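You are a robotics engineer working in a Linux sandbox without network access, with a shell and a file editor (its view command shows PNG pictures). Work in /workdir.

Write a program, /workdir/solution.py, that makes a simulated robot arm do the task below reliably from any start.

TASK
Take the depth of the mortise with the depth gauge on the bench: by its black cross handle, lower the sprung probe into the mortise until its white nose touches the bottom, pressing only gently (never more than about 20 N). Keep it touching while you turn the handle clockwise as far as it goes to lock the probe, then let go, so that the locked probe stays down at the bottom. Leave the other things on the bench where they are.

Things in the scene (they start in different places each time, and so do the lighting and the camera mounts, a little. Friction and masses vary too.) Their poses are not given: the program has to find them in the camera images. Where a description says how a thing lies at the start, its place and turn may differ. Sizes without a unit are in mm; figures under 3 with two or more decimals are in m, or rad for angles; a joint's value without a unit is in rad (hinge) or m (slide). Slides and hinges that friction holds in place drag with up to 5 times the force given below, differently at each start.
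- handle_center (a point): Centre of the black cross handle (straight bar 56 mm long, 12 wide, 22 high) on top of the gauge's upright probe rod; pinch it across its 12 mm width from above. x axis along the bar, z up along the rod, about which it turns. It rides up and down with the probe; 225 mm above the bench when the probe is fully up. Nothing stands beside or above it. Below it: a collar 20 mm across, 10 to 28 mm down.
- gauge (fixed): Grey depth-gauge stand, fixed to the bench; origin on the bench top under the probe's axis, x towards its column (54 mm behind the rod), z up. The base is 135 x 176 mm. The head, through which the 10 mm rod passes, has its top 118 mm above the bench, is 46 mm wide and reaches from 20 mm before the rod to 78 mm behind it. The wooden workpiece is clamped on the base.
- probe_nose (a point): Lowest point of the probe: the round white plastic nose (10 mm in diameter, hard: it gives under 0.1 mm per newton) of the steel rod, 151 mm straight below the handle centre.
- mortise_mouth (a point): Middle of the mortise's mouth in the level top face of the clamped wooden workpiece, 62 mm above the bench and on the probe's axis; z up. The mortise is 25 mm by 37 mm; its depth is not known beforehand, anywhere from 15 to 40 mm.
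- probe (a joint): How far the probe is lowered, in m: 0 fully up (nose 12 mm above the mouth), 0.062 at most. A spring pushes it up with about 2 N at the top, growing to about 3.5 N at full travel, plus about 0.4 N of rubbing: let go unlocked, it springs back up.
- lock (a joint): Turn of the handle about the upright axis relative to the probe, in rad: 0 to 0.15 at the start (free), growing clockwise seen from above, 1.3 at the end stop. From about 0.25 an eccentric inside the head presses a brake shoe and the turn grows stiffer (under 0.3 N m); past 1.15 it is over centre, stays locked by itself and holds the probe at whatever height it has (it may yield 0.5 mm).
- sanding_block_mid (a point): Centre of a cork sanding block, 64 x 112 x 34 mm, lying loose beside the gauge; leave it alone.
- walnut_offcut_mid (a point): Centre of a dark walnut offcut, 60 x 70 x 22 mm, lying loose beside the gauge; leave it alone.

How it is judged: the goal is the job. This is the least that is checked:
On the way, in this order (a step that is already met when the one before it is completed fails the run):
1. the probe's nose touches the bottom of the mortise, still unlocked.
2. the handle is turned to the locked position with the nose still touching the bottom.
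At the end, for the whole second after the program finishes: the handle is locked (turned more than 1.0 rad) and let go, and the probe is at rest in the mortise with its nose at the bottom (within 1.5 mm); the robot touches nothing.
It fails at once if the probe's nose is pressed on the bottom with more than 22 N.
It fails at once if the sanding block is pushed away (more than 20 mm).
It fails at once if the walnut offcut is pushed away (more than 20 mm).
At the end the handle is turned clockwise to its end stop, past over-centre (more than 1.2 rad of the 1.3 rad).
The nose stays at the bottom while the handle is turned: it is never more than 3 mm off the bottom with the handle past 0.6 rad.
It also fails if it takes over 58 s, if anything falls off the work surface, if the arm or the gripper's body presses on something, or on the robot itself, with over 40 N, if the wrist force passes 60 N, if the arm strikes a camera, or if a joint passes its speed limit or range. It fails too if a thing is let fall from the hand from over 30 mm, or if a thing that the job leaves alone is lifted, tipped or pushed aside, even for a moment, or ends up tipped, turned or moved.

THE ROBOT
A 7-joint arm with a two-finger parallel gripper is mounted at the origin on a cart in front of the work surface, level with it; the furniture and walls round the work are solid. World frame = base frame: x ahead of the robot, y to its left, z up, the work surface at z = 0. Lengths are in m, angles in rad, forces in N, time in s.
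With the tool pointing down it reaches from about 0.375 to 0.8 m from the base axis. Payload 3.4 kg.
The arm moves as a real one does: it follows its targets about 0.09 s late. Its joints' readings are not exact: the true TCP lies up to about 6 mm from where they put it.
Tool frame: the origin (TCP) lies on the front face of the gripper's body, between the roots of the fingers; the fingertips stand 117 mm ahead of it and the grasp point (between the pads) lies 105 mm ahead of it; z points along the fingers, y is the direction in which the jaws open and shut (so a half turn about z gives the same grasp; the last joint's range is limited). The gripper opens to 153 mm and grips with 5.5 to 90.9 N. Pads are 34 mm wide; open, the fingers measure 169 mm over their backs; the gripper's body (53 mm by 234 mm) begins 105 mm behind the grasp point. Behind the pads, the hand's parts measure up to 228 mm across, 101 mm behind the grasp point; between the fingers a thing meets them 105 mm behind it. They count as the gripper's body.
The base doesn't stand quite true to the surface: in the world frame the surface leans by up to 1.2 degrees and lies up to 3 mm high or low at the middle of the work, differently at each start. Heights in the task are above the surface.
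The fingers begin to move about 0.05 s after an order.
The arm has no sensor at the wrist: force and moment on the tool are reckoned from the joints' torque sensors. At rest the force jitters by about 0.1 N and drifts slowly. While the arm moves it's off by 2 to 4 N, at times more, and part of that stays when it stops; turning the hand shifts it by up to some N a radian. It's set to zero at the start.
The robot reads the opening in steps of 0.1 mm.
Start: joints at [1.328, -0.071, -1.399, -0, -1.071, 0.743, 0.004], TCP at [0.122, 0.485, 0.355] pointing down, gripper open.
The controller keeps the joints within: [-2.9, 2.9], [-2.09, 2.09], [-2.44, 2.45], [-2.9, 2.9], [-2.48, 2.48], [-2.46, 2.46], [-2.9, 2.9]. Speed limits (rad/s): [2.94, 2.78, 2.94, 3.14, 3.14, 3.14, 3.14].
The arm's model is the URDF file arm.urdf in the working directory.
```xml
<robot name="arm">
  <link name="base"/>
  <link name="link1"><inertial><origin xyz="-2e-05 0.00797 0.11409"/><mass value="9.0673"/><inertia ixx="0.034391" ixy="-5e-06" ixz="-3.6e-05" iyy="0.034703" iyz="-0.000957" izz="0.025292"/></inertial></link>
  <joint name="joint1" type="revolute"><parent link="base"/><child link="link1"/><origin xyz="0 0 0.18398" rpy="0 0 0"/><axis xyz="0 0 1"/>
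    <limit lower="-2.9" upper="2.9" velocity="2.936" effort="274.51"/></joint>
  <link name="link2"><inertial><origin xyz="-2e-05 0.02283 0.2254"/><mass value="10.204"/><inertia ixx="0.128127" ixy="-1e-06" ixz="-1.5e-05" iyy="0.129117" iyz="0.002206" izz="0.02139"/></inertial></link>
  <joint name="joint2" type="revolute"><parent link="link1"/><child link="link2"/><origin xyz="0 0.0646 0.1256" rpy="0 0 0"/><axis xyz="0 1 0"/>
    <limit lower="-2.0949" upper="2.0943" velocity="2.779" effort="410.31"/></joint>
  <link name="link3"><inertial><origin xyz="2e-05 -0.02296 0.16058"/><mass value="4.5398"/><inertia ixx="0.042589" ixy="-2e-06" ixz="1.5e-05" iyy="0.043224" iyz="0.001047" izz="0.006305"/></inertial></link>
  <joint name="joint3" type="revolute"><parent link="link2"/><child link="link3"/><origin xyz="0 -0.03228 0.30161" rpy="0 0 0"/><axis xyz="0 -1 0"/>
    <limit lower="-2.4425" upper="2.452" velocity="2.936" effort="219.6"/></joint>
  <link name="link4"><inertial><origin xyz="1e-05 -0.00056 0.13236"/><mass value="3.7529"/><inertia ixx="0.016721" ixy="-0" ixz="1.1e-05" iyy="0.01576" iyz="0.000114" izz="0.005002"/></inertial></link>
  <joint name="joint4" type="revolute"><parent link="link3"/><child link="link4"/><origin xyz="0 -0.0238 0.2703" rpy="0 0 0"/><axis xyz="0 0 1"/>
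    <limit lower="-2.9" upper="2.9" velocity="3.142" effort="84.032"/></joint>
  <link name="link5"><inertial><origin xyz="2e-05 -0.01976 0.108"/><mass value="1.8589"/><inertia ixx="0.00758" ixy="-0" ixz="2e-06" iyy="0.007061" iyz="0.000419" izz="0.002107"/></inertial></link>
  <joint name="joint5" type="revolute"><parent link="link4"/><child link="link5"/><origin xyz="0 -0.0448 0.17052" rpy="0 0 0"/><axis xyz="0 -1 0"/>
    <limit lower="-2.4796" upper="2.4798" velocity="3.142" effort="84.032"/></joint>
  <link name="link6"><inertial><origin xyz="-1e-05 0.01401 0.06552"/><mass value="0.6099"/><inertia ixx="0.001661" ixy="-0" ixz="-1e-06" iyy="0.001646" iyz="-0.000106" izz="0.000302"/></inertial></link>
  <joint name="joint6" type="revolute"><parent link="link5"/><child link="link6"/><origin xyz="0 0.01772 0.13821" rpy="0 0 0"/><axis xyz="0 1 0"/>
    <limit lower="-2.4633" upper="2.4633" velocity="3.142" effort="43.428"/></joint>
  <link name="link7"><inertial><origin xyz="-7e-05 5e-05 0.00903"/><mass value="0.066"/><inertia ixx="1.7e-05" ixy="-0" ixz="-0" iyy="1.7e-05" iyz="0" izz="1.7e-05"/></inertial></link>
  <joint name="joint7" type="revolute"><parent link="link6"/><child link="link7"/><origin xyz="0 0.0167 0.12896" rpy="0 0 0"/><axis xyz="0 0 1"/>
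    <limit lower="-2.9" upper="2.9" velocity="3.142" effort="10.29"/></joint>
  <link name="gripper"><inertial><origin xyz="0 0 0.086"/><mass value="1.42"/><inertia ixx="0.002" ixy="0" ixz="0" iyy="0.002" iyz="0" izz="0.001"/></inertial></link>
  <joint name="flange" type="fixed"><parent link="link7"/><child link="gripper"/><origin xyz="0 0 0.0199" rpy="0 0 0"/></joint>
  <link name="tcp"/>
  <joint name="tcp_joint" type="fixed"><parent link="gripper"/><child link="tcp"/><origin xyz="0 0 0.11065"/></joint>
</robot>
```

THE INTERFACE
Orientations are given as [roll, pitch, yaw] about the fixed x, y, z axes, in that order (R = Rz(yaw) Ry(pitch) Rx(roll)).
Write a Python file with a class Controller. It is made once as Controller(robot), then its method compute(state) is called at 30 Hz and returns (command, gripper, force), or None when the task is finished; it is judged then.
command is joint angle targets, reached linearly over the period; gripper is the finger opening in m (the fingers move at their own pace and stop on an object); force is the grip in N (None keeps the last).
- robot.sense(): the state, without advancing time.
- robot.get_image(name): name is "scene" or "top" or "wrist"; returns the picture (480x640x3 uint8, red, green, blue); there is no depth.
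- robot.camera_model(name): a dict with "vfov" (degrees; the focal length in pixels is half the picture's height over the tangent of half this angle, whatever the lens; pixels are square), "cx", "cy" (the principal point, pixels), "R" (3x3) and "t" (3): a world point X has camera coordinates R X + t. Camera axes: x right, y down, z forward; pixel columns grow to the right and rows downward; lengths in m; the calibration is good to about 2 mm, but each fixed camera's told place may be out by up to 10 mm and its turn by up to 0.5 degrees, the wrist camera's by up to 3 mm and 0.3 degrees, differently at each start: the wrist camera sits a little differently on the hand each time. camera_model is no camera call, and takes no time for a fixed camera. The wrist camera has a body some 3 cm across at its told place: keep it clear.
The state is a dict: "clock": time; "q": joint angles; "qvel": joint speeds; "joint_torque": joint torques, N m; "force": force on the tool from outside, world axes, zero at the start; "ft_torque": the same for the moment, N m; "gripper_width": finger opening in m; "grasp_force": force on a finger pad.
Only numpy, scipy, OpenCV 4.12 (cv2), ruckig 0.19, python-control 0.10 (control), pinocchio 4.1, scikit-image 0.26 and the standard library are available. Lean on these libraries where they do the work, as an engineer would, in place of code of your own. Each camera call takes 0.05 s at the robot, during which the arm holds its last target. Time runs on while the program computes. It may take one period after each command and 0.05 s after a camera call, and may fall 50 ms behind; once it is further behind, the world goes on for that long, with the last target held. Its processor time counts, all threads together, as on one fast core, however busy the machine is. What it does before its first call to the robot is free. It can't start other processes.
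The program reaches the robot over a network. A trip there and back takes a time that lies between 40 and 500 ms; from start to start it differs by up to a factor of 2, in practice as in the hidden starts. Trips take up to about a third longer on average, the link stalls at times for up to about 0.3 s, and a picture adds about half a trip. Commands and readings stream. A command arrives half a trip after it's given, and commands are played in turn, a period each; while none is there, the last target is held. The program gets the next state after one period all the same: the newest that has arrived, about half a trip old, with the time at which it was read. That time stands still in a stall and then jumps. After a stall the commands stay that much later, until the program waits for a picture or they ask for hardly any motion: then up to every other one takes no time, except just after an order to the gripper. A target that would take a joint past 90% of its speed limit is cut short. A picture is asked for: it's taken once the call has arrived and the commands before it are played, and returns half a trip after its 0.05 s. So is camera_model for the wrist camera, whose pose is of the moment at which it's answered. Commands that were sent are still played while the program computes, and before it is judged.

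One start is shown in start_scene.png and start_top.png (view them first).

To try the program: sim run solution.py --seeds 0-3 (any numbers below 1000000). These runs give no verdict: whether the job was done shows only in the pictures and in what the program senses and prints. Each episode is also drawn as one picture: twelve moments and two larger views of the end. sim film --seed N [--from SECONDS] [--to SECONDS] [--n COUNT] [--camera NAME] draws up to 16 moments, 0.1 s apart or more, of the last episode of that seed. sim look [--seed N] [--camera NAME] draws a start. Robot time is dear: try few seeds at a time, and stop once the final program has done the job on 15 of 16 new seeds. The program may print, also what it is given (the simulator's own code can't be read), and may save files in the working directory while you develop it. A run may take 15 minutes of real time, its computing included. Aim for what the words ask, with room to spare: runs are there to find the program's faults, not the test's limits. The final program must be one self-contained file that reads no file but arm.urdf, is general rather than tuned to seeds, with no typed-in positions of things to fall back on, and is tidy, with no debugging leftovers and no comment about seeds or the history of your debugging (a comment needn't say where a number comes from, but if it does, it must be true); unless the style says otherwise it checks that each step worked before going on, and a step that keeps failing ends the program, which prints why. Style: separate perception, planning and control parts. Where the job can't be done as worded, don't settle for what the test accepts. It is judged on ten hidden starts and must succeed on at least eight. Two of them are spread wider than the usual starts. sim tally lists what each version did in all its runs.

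View /workdir/start_scene.png

View /workdir/start_top.png

```bash
cd /workdir; ls -la; sim --help; nproc; python -V
```

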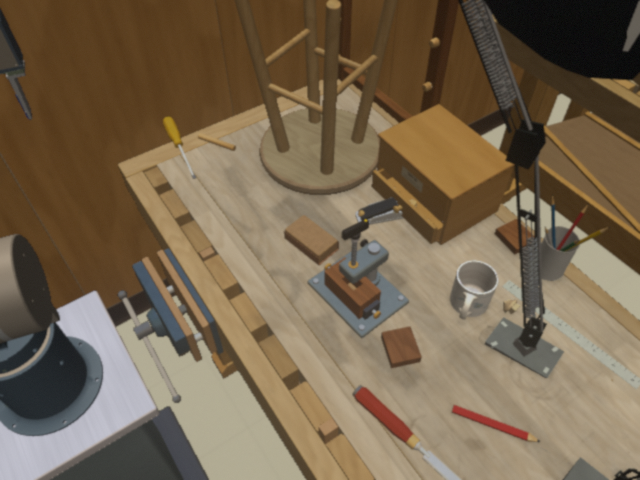

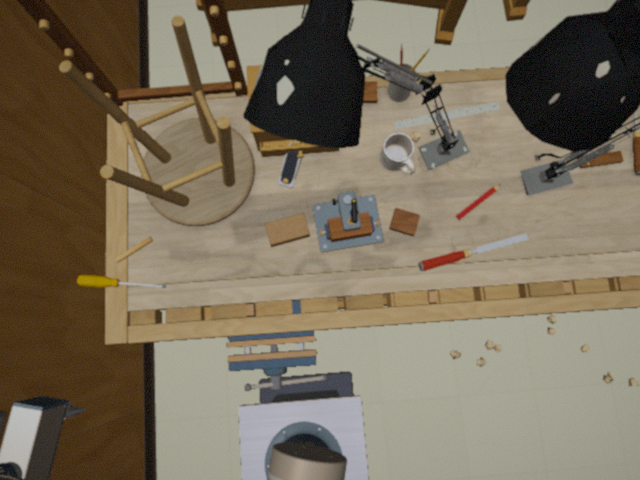

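```text
total 908
drwxr-xr-x  3 agent agent   4096 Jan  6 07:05 .
drwxr-xr-x 23 root  root    4096 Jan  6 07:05 ..
-rw-r--r--  1 agent agent   3488 Jan  1  1970 arm.urdf
drwxr-xr-x  2 agent agent   4096 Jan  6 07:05 pics
-rw-r--r--  1 agent agent 406503 Jan  1  1970 start_scene.png
-rw-r--r--  1 agent agent 500549 Jan  1  1970 start_top.png
usage: sim [-h] {run,look,film,tally} ...

positional arguments:
  {run,look,film,tally}

options:
  -h, --help            show this help message and exit
4
Python 3.13.15
```

```bash
cd /workdir; for c in run look film tally; do sim $c --help; done; ls pics; for s in 1 2 3 4 5 6; do sim look --seed $s; done; ls pics
```

```text
usage: sim run [-h] [--seeds SEEDS] [--film] program

positional arguments:
  program

options:
  -h, --help     show this help message and exit
  --seeds SEEDS
  --film
usage: sim look [-h] [--seed SEED] [--camera CAMERA]

options:
  -h, --help       show this help message and exit
  --seed SEED
  --camera CAMERA
usage: sim film [-h] [--seed SEED] [--from START] [--to STOP] [--n N]
                [--camera CAMERA]

options:
  -h, --help       show this help message and exit
  --seed SEED
  --from START
  --to STOP
  --n N
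  --camera CAMERA
usage: sim tally [-h] [program]

positional arguments:
  program

options:
  -h, --help  show this help message and exit
picture: /workdir/pics/look_1.png
picture: /workdir/pics/look_2.png
picture: /workdir/pics/look_3.png
picture: /workdir/pics/look_4.png
picture: /workdir/pics/look_5.png
picture: /workdir/pics/look_6.png
look_1.png
look_2.png
look_3.png
look_4.png
look_5.png
look_6.png
```

```bash
cd /workdir; for s in 1 2 3 4 5 6 7 8 9; do sim look --seed $s --camera top; cp pics/look_$s*.png /tmp/ ; done; ls pics; python -c "
import cv2,glob
for f in sorted(glob.glob('pics/*')): print(f,cv2.imread(f).shape)"
```

```text
picture: /workdir/pics/look_7.png
picture: /workdir/pics/look_8.png
picture: /workdir/pics/look_9.png
picture: /workdir/pics/look_10.png
picture: /workdir/pics/look_11.png
picture: /workdir/pics/look_12.png
picture: /workdir/pics/look_13.png
picture: /workdir/pics/look_14.png
picture: /workdir/pics/look_15.png
look_1.png
look_10.png
look_11.png
look_12.png
look_13.png
look_14.png
look_15.png
look_2.png
look_3.png
look_4.png
look_5.png
look_6.png
look_7.png
look_8.png
look_9.png
pics/look_1.png (480, 640, 3)
pics/look_10.png (480, 640, 3)
pics/look_11.png (480, 640, 3)
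pics/look_12.png (480, 640, 3)
pics/look_13.png (480, 640, 3)
pics/look_14.png (480, 640, 3)
pics/look_15.png (480, 640, 3)
pics/look_2.png (480, 640, 3)
pics/look_3.png (480, 640, 3)
pics/look_4.png (480, 640, 3)
pics/look_5.png (480, 640, 3)
pics/look_6.png (480, 640, 3)
pics/look_7.png (480, 640, 3)
pics/look_8.png (480, 640, 3)
pics/look_9.png (480, 640, 3)
```

```bash
cd /workdir; python -c "
import cv2,numpy as np
I=[cv2.imread(f'pics/look_{i}.png') for i in range(7,16)]
cv2.imwrite('/tmp/m.png',np.vstack([np.hstack(I[i*3:i*3+3]) for i in range(3)]))
I=[cv2.imread(f'pics/look_{i}.png') for i in range(1,7)]
cv2.imwrite('/tmp/m2.png',np.vstack([np.hstack(I[i*3:i*3+3]) for i in range(2)]))"
```

View /tmp/m.png

View /tmp/m2.png

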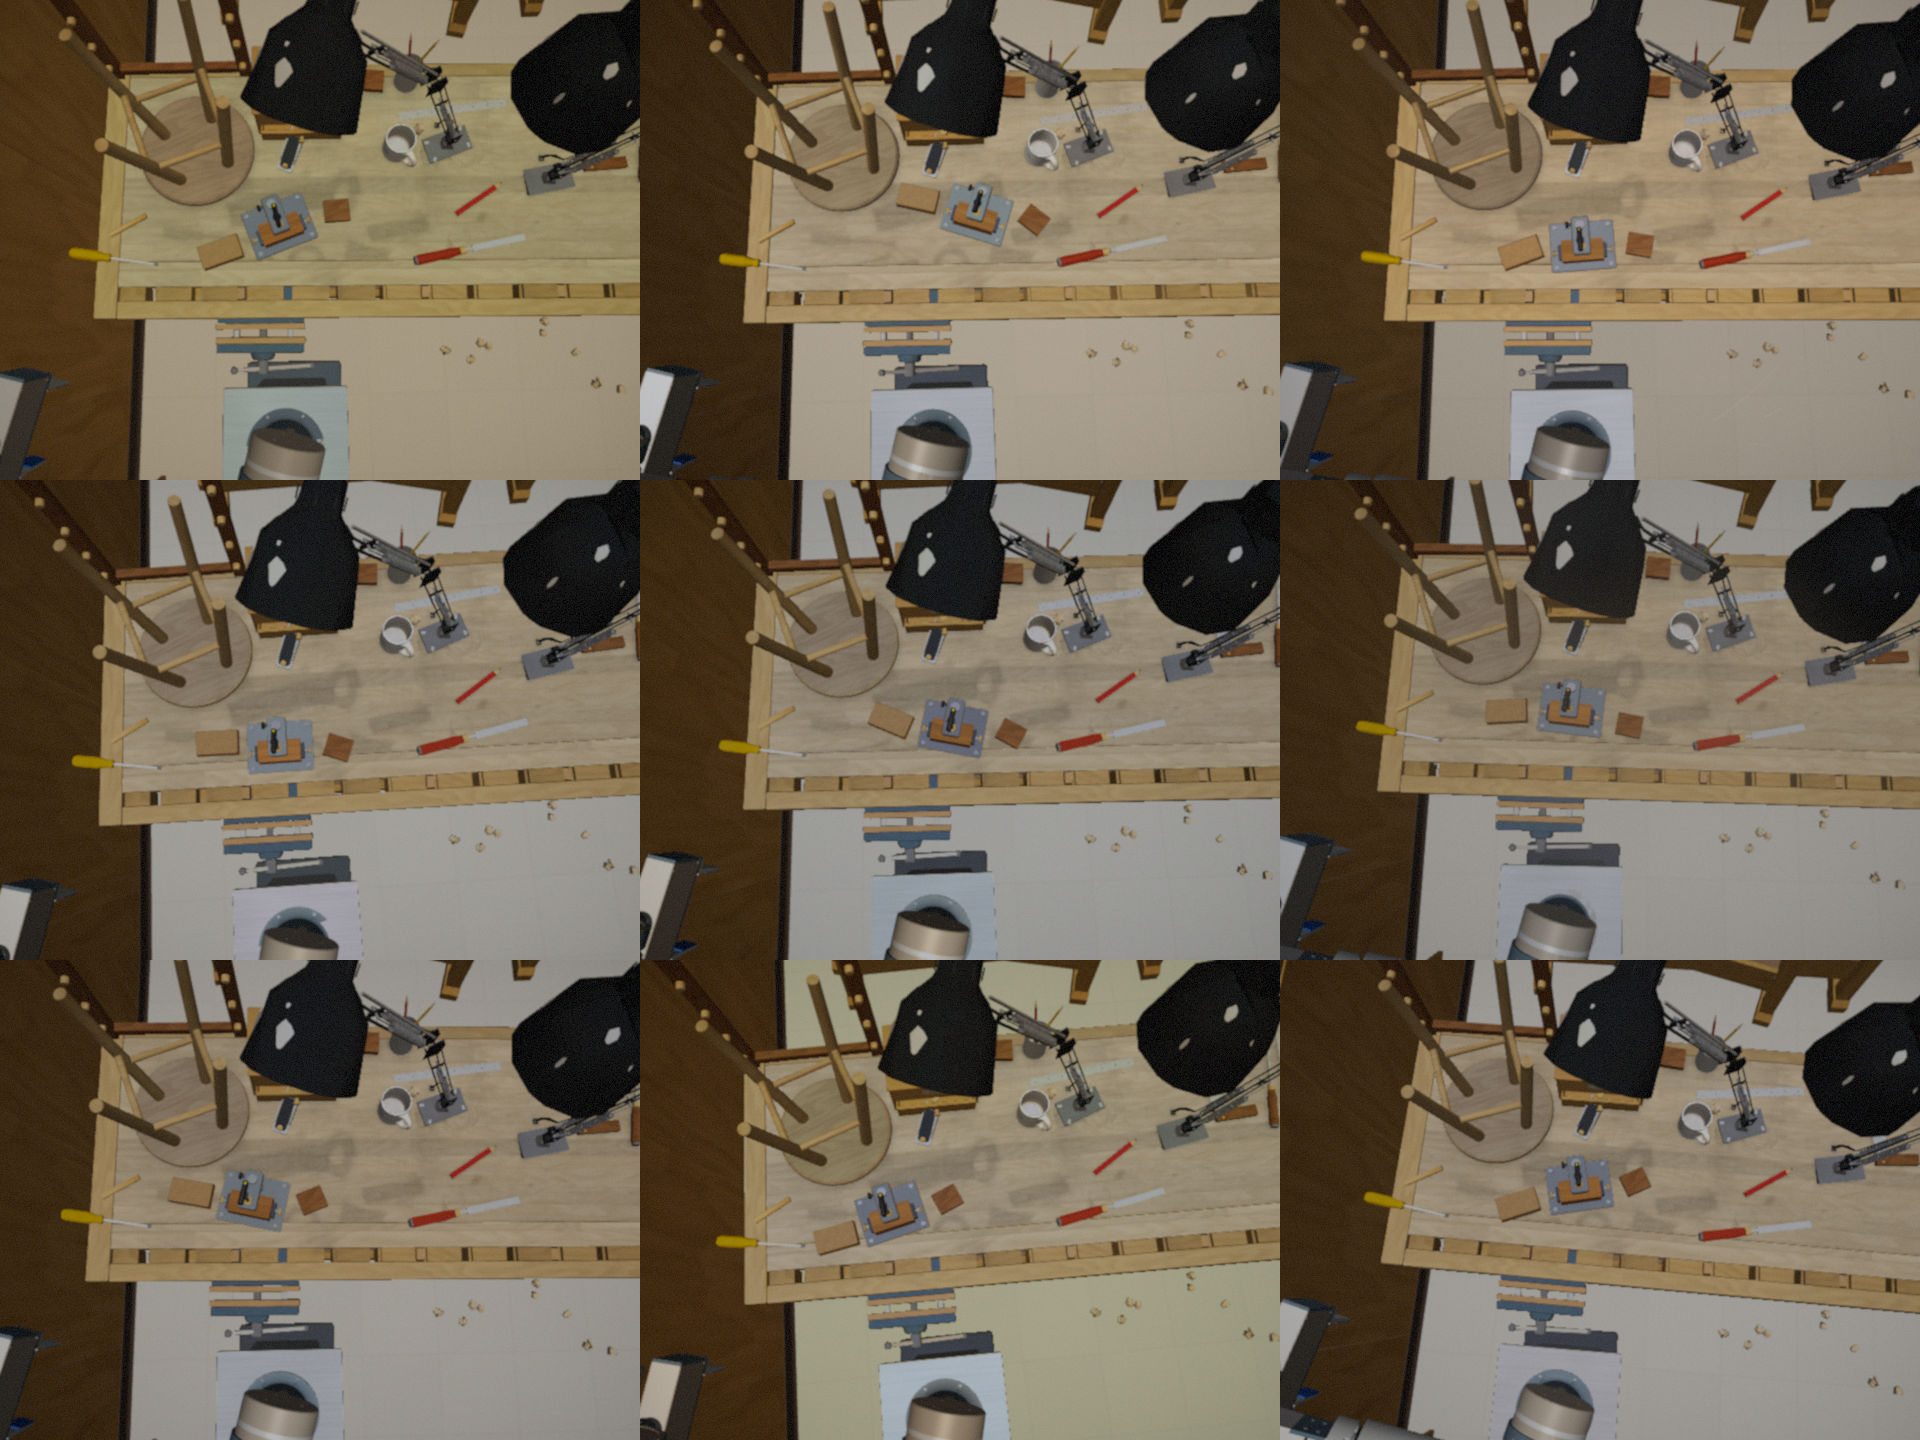

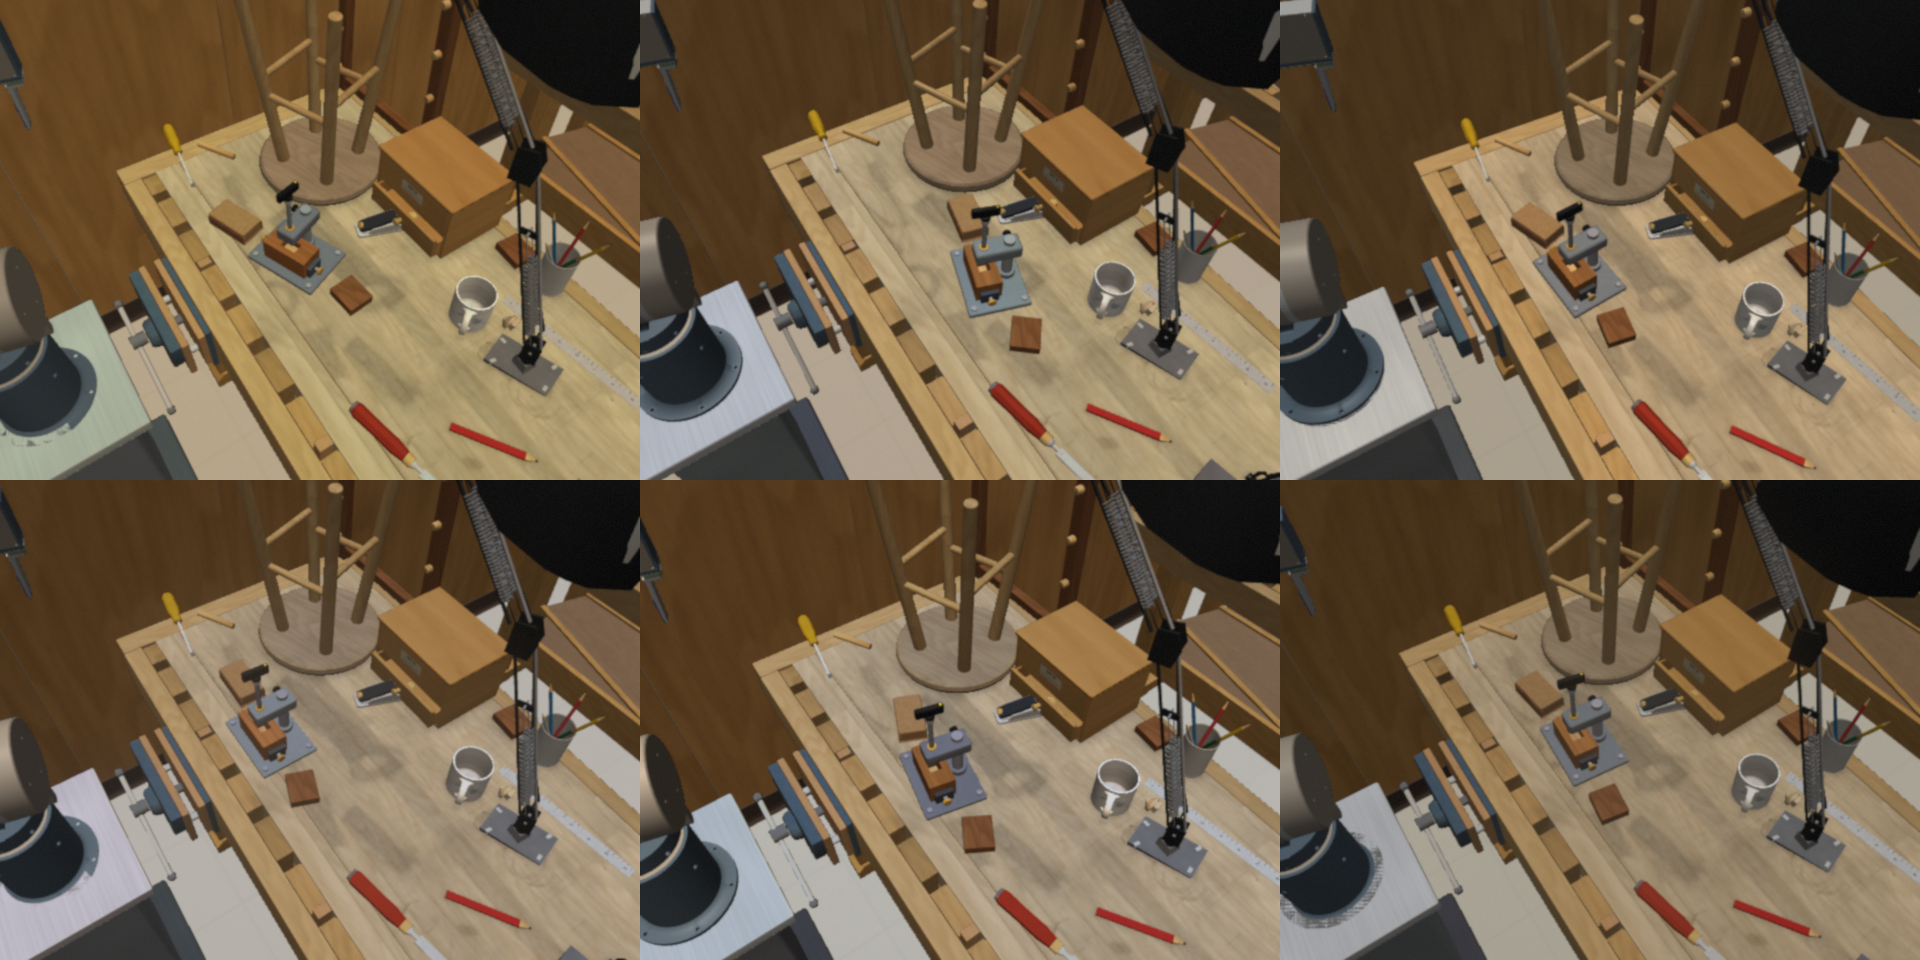

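```bash
cd /workdir; mkdir -p dev data; cat > dev/dump.py <<'E'
import numpy as np, pickle, time, os
class Controller:
    def __init__(s, robot):
        s.r=robot; s.n=0
    def compute(s, st):
        d={'st':st}
        for c in ('scene','top','wrist'):
            d[c]=s.r.get_image(c); d[c+'_m']=s.r.camera_model(c); print(c,d[c+'_m'], s.r.sense()['clock'])
        print(st)
        pickle.dump(d,open('data/d0_%d.pkl'%(time.time()*10),'wb'))
        return None
E
sim run dev/dump.py --seeds 1; ls data; sim look --seed 1 --camera wrist
```

```text
seed 1: ran (1.96 s)
  peaks (forces smoothed over 0.04 s; joint_speed as a share of its limit): {'wrist_N': 0.05, 'joint_speed': 0.0}
  printed:
    scene {'vfov': 45.70694588816984, 'cx': 318.73610951790766, 'cy': 236.67330411053598, 'R': array([[ 0.83468109, -0.55049849, -0.01609007],
           [-0.43666854, -0.64372063, -0.62844596],
           [ 0.33560104,  0.53157799, -0.77768681]]), 't': array([-0.52377807,  0.30431842,  1.07597704])} 0.1417
    top {'vfov': 48.1925914413878, 'cx': 315.91034952468004, 'cy': 225.8721492045277, 'R': array([[-0.01884651, -0.99982002,  0.00217587],
           [-0.98672099,  0.01824836, -0.16139604],
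           [ 0.16132728, -0.00518873, -0.98688732]]), 't': array([-0.06460132,  0.55625411,  1.36205689])} 0.3333
    wrist {'vfov': 52.56217838841285, 'cx': 313.8996063309783, 'cy': 231.64307745981122, 'R': array([[ 9.69531763e-01, -2.44965569e-01, -1.73602586e-04],
           [-2.38681442e-01, -9.44819281e-01,  2.24382921e-01],
           [-5.51301131e-02, -2.17504934e-01, -9.74501039e-01]]), 't': array([-0.01262763,  0.45783601,  0.5613317 ])} 0.6167
    {'clock': 0.0, 'q': array([ 1.32770898e+00, -7.04810981e-02, -1.39952502e+00,  8.59209157e-05,
           -1.07124022e+00,  7.42791029e-01,  3.69947720e-03]), 'qvel': array([-8.82899492e-04,  6.18205070e-06,  1.21516610e-03,  7.99677414e-04,
           -3.37893734e-04,  2.37740146e-04,  4.61900216e-04]), 'joint_torque': array([-6.89409754e-01, -3.69243788e+01,  4.12917470e+01, -1.85125450e+00,
            3.38450836e+00, -1.37136479e-02,  4.42368986e-02]), 'force': array([0., 0., 0.]), 'ft_torque': array([ 0.00379523, -0.00868332,  0.00256905]), 'grasp_force': 0.0, 'gripper_width': 0.152955}
1 run
d0_17992191716.pkl
picture: /workdir/pics/look_16.png
```

View /workdir/pics/look_16.png

```bash
cd /workdir; cat > /tmp/a.py <<'E'
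import pickle,glob,numpy as np,pinocchio as pin,cv2
np.set_printoptions(precision=4,suppress=True)
d=pickle.load(open(glob.glob('data/d0*')[0],'rb'))
m=pin.buildModelFromUrdf('arm.urdf');D=m.createData();pin.framesForwardKinematics(m,D,d['st']['q'])
T=D.oMf[m.getFrameId('tcp')];print(T)
for c in ('scene','top','wrist'):
    M=d[c+'_m'];print(c,-M['R'].T@M['t'])
print(T.rotation.T@(-M['R'].T@M['t']-T.translation));print(T.rotation.T@M['R'].T)
def ray(c,u,v,z):
    M=d[c+'_m'];f=240/np.tan(np.radians(M['vfov']/2));o=-M['R'].T@M['t'];r=M['R'].T@[(u-M['cx'])/f,(v-M['cy'])/f,1];return o+r*(z-o[2])/r[2]
print(ray('top',277,214,.225),ray('scene',288,192,.225))
def tri(a,b):
    A=np.zeros((3,3));B=np.zeros(3)
    for c,p in (('top',a),('scene',b)):
        o=ray(c,*p,0);r=ray(c,*p,1)-o;r/=np.linalg.norm(r);P=np.eye(3)-np.outer(r,r);A+=P;B+=P@o
    return np.linalg.solve(A,B)
print('stool leg',tri((223,104),(335,17)))
for z in (.5,.6,.7,.8):print(ray('top',345,135,z),ray('top',245,100,z),ray('scene',610,105,z))
cv2.imwrite('/tmp/c.png',np.hstack([cv2.resize(d['top'][160:280,220:340,::-1],None,fx=6,fy=6,interpolation=cv2.INTER_CUBIC),cv2.resize(d['scene'][170:290,235:355,::-1],None,fx=6,fy=6,interpolation=cv2.INTER_CUBIC)]))
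E
python /tmp/a.py
```

View /tmp/c.png

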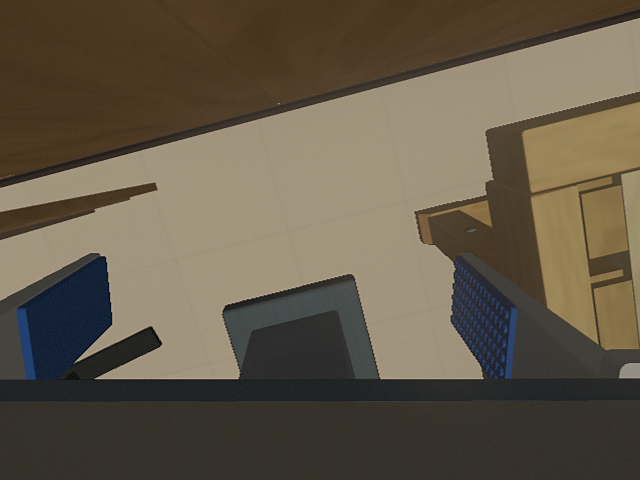

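```text
  R =
   -0.244269    -0.969707 -0.000437783
   -0.969706     0.244269  -0.00141886
  0.00148282  7.79372e-05    -0.999999
  p = 0.122053 0.484571 0.354523

scene [ 0.209  -0.6644  1.0196]
top [ 0.3279 -0.0677  1.4341]
wrist [0.1525 0.5516 0.4443]
[-0.0723 -0.0131 -0.0899]
[[ 0.0007  0.9748  0.2229]
 [-1.      0.0007  0.0003]
 [ 0.0001 -0.2229  0.9748]]
[0.5548 0.0146 0.225 ] [0.5637 0.0038 0.225 ]
stool leg [0.7224 0.0923 0.4891]
[ 0.6467 -0.1285  0.5   ] [0.7169 0.053  0.5   ] [ 0.9094 -0.3409  0.5   ]
[ 0.6125 -0.122   0.6   ] [0.6752 0.0401 0.6   ] [ 0.7746 -0.4032  0.6   ]
[ 0.5784 -0.1155  0.7   ] [0.6336 0.0272 0.7   ] [ 0.6398 -0.4654  0.7   ]
[ 0.5443 -0.109   0.8   ] [0.5919 0.0143 0.8   ] [ 0.505  -0.5277  0.8   ]
```

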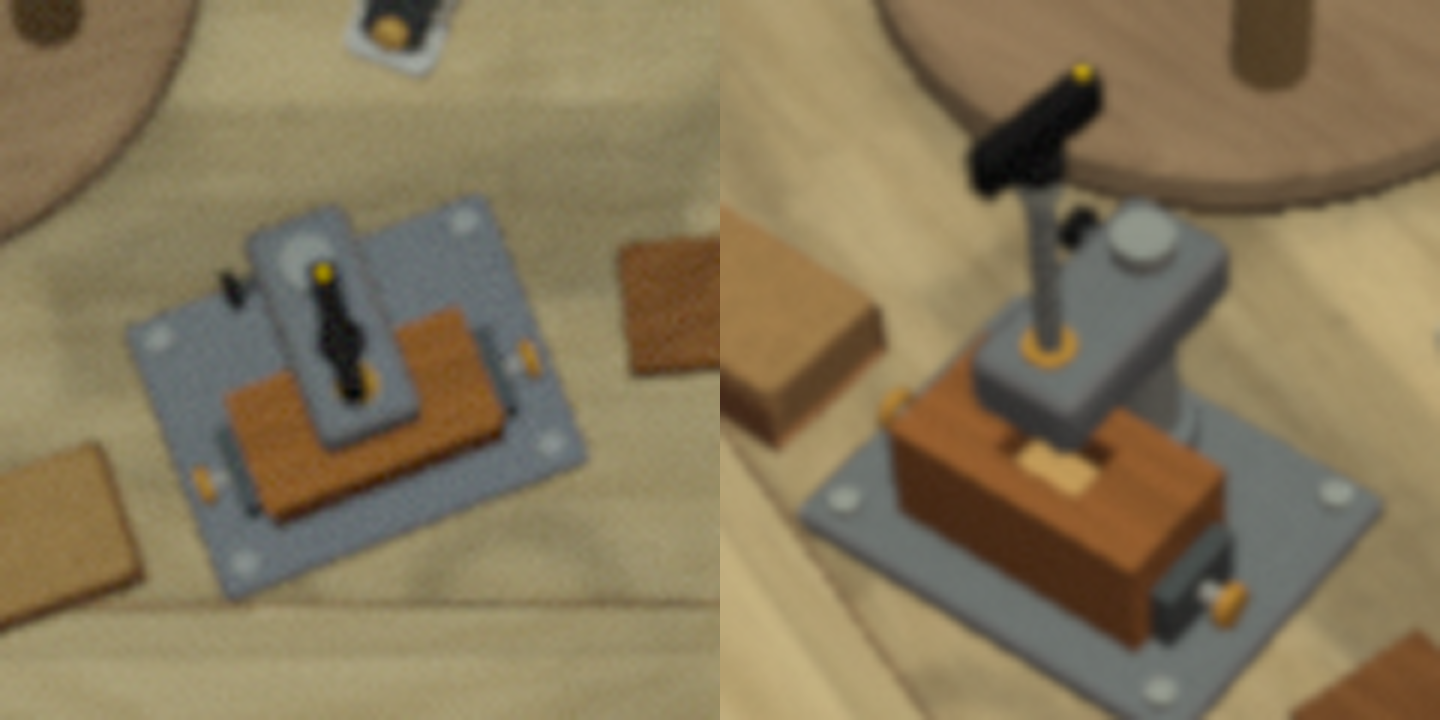

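```bash
cd /workdir; cat >> /tmp/a.py <<'E'
print('----')
print('elbow',tri((432,75),(528,162)),'base',tri((450,140),(532,352)))
print('leg foot',tri((227,165),(328,183)), ray('top',103,146,.49), ray('top',182,180,.04))
for z in (.6,.7,.8,.9): print(z,ray('top',362,38,z),ray('scene',465,0,z),ray('top',345,135,z),ray('top',245,100,z))
for i in range(7): print(D.oMi[i+1].translation)
cv2.imwrite('/tmp/c.png',np.hstack([cv2.resize(d['top'][0:240,200:520,::-1],None,fx=3,fy=3,interpolation=cv2.INTER_CUBIC),cv2.resize(d['scene'][0:240,320:640,::-1],None,fx=3,fy=3,interpolation=cv2.INTER_CUBIC)]))
E
python /tmp/a.py | sed -n '/----/,$p'; ls pics
```

View /tmp/c.png

```text
----
elbow [ 0.7976 -0.3129  0.4251] base [ 0.7965 -0.4496  0.0408]
leg foot [0.7477 0.162  0.0044] [0.6372 0.3132 0.49  ] [0.6864 0.2799 0.04  ]
0.6 [ 0.7809 -0.1551  0.6   ] [ 0.7985 -0.1343  0.6   ] [ 0.6125 -0.122   0.6   ] [0.6752 0.0401 0.6   ]
0.7 [ 0.7266 -0.1446  0.7   ] [ 0.658  -0.2607  0.7   ] [ 0.5784 -0.1155  0.7   ] [0.6336 0.0272 0.7   ]
0.8 [ 0.6723 -0.1341  0.8   ] [ 0.5175 -0.387   0.8   ] [ 0.5443 -0.109   0.8   ] [0.5919 0.0143 0.8   ]
0.9 [ 0.618  -0.1236  0.9   ] [ 0.377  -0.5133  0.9   ] [ 0.5102 -0.1025  0.9   ] [0.5503 0.0013 0.9   ]
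[0.    0.    0.184]
[-0.0627  0.0155  0.3096]
[-0.0365 -0.0128  0.6104]
[0.0498 0.2362 0.6752]
[0.1331 0.3861 0.716 ]
[0.1384 0.4809 0.614 ]
[0.1221 0.4848 0.4851]
look_1.png
look_10.png
look_11.png
look_12.png
look_13.png
look_14.png
look_15.png
look_16.png
look_2.png
look_3.png
look_4.png
look_5.png
look_6.png
look_7.png
look_8.png
look_9.png
```

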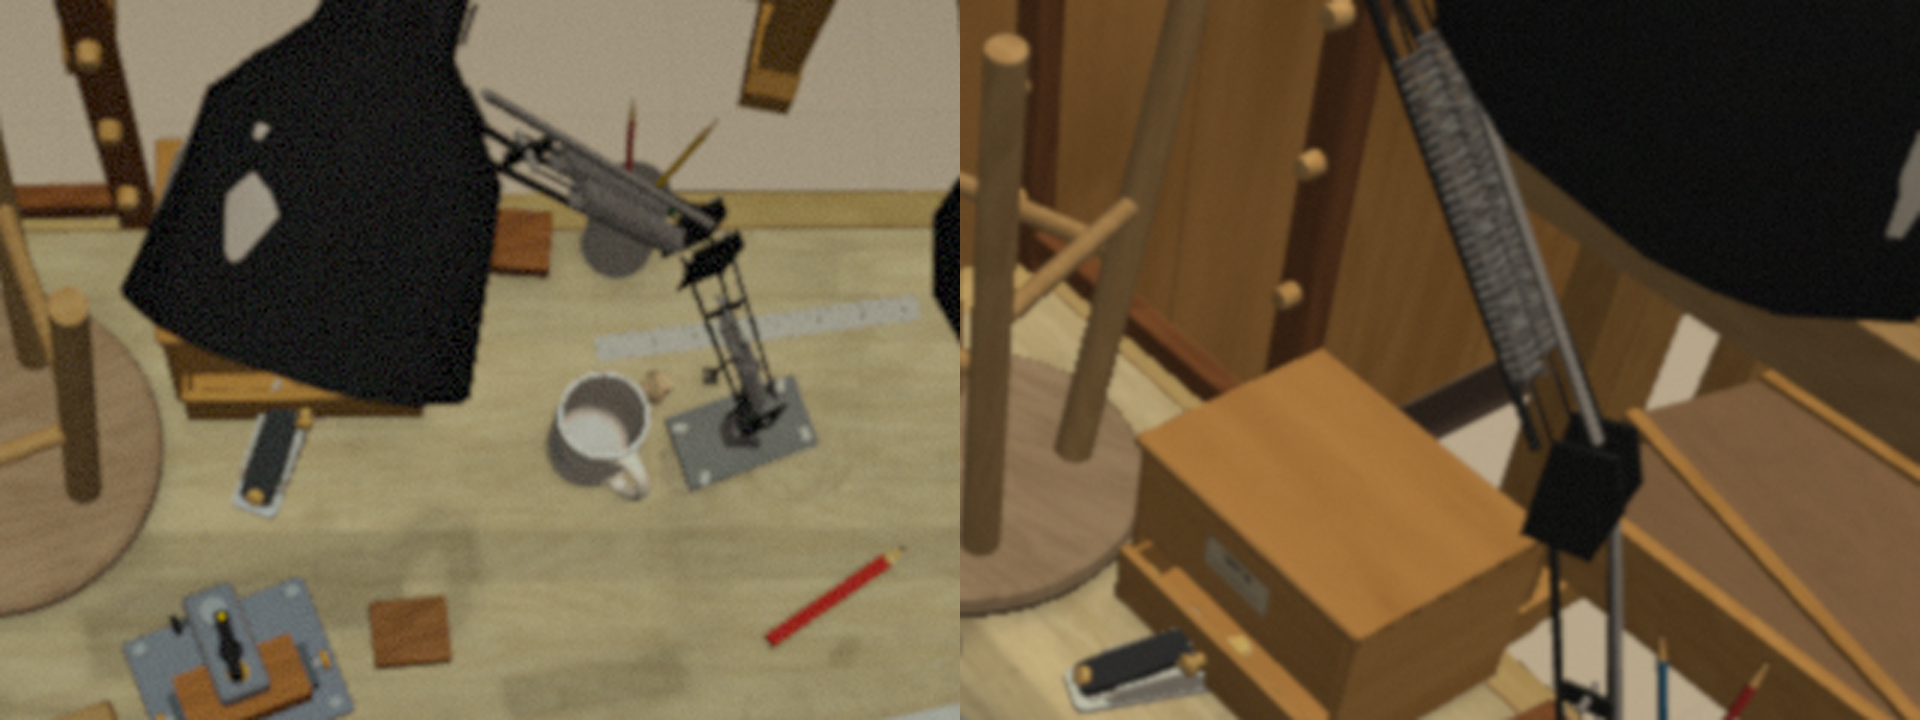

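```bash
cd /workdir; cat > dev/base.py <<'E'
import numpy as np, pickle, time, pinocchio as pin
from scipy.spatial.transform import Rotation as Ro
class Arm:
    def __init__(s):
        s.m=pin.buildModelFromUrdf('arm.urdf'); s.d=s.m.createData(); s.f=s.m.getFrameId('tcp')
    def fk(s,q):
        pin.framesForwardKinematics(s.m,s.d,q); T=s.d.oMf[s.f]; return T.translation.copy(),T.rotation.copy()
    def ik(s,p,R,q,q5=-0.9):
        q=q.copy()
        for i in range(100):
            pp,RR=s.fk(q); e=np.r_[p-pp,pin.log3(R@RR.T),q5-q[4]]
            if abs(e).max()<1e-8: break
            J=pin.computeFrameJacobian(s.m,s.d,q,s.f,pin.LOCAL_WORLD_ALIGNED)
            J=np.vstack([J,np.eye(7)[4]]); dq=np.linalg.solve(J.T@J+1e-6*np.eye(7),J.T@e); q+=dq*min(1,.3/abs(dq).max())
        return q
def down(yaw,tilt=0):
    return Ro.from_euler('z',yaw).as_matrix()@Ro.from_euler('y',-tilt).as_matrix()@np.diag([-1.,1,-1])
E
cat > /tmp/b.py <<'E'
exec(open('dev/base.py').read())
np.set_printoptions(precision=3,suppress=True)
a=Arm();q0=np.array([0, -0.071, -1.399, -0, -1.071, 0.743, 0.004])
for p,t in (([.56,0,.34],0),([.62,0,.34],0),([.48,0,.42],0),([.36,0,.45],1.57)):
  for q5 in (-1.07,-.6,0,.4):
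    q=a.ik(np.array(p),down(0,t),q0,q5);a.fk(q);print(p,q,[a.d.oMi[i].translation[[0,2]] for i in range(3,8)])
E
python /tmp/b.py
```

```text
[0.56, 0, 0.34] [ 0.003  0.128 -1.225 -0.    -1.07   0.718  0.003] [array([0.039, 0.609]), array([0.303, 0.667]), array([0.469, 0.704]), array([0.56, 0.6 ]), array([0.56 , 0.471])]
[0.56, 0, 0.34] [ 0.003 -0.001 -1.453 -0.    -0.6    1.09   0.003] [array([-0.   ,  0.611]), array([0.268, 0.643]), array([0.438, 0.663]), array([0.56, 0.6 ]), array([0.56 , 0.471])]
[0.56, 0, 0.34] [ 0.003 -0.063 -1.653 -0.    -0.     1.552  0.003] [array([-0.019,  0.611]), array([0.251, 0.605]), array([0.422, 0.602]), array([0.56, 0.6 ]), array([0.56 , 0.471])]
[0.56, 0, 0.34] [ 0.003 -0.035 -1.72  -0.     0.4    1.856  0.003] [array([-0.011,  0.611]), array([0.258, 0.58 ]), array([0.427, 0.561]), array([0.56, 0.6 ]), array([0.56 , 0.471])]
[0.62, 0, 0.34] [ 0.003  0.333 -0.994 -0.    -1.07   0.745  0.003] [array([0.098, 0.595]), array([0.361, 0.66 ]), array([0.526, 0.701]), array([0.62, 0.6 ]), array([0.62 , 0.471])]
[0.62, 0, 0.34] [ 0.003  0.199 -1.242 -0.    -0.6    1.1    0.003] [array([0.06 , 0.605]), array([0.328, 0.64 ]), array([0.497, 0.662]), array([0.62, 0.6 ]), array([0.62 , 0.471])]
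[0.62, 0, 0.34] [ 0.003  0.136 -1.45  -0.    -0.     1.555  0.003] [array([0.041, 0.608]), array([0.311, 0.604]), array([0.482, 0.602]), array([0.62, 0.6 ]), array([0.62 , 0.471])]
[0.62, 0, 0.34] [ 0.003  0.164 -1.514 -0.     0.4    1.863  0.003] [array([0.049, 0.607]), array([0.318, 0.578]), array([0.488, 0.56 ]), array([0.62, 0.6 ]), array([0.62 , 0.471])]
[0.48, 0, 0.42] [ 0.004 -0.122 -1.322 -0.    -1.07   0.871  0.004] [array([-0.037,  0.609]), array([0.215, 0.707]), array([0.374, 0.769]), array([0.48, 0.68]), array([0.48 , 0.551])]
[0.48, 0, 0.42] [ 0.004 -0.251 -1.543 -0.    -0.6    1.25   0.004] [array([-0.075,  0.602]), array([0.185, 0.676]), array([0.349, 0.723]), array([0.48, 0.68]), array([0.48 , 0.551])]
[0.48, 0, 0.42] [ 0.004 -0.314 -1.741 -0.    -0.     1.715  0.004] [array([-0.093,  0.596]), array([0.174, 0.635]), array([0.343, 0.66 ]), array([0.48, 0.68]), array([0.48 , 0.551])]
[0.48, 0, 0.42] [ 0.004 -0.286 -1.809 -0.     0.4    2.018  0.004] [array([-0.085,  0.599]), array([0.185, 0.612]), array([0.356, 0.62 ]), array([0.48, 0.68]), array([0.48 , 0.551])]
[0.36, 0, 0.45] [ 0.067 -2.588 -2.939 -0.035 -1.07   0.122 -0.064] [array([-0.16 ,  0.053]), array([-0.066,  0.307]), array([-0.006,  0.468]), array([0.13 , 0.488]), array([0.258, 0.491])]
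[0.36, 0, 0.45] [ 0.052 -2.471 -3.02  -0.039 -0.6    0.423  0.009] [array([-0.189,  0.073]), array([-0.047,  0.304]), array([0.043, 0.45 ]), array([0.169, 0.506]), array([0.297, 0.506])]
[0.36, 0, 0.45] [ 0.018 -2.471 -3.164 -0.016 -0.001  0.879  0.008] [array([-0.188,  0.073]), array([-0.015,  0.281]), array([0.094, 0.413]), array([0.183, 0.519]), array([0.312, 0.518])]
[0.36, 0, 0.45] [ 0.012 -2.471 -3.257 -0.011  0.399  1.186  0.008] [array([-0.188,  0.073]), array([0.004, 0.264]), array([0.124, 0.385]), array([0.176, 0.513]), array([0.305, 0.513])]
```

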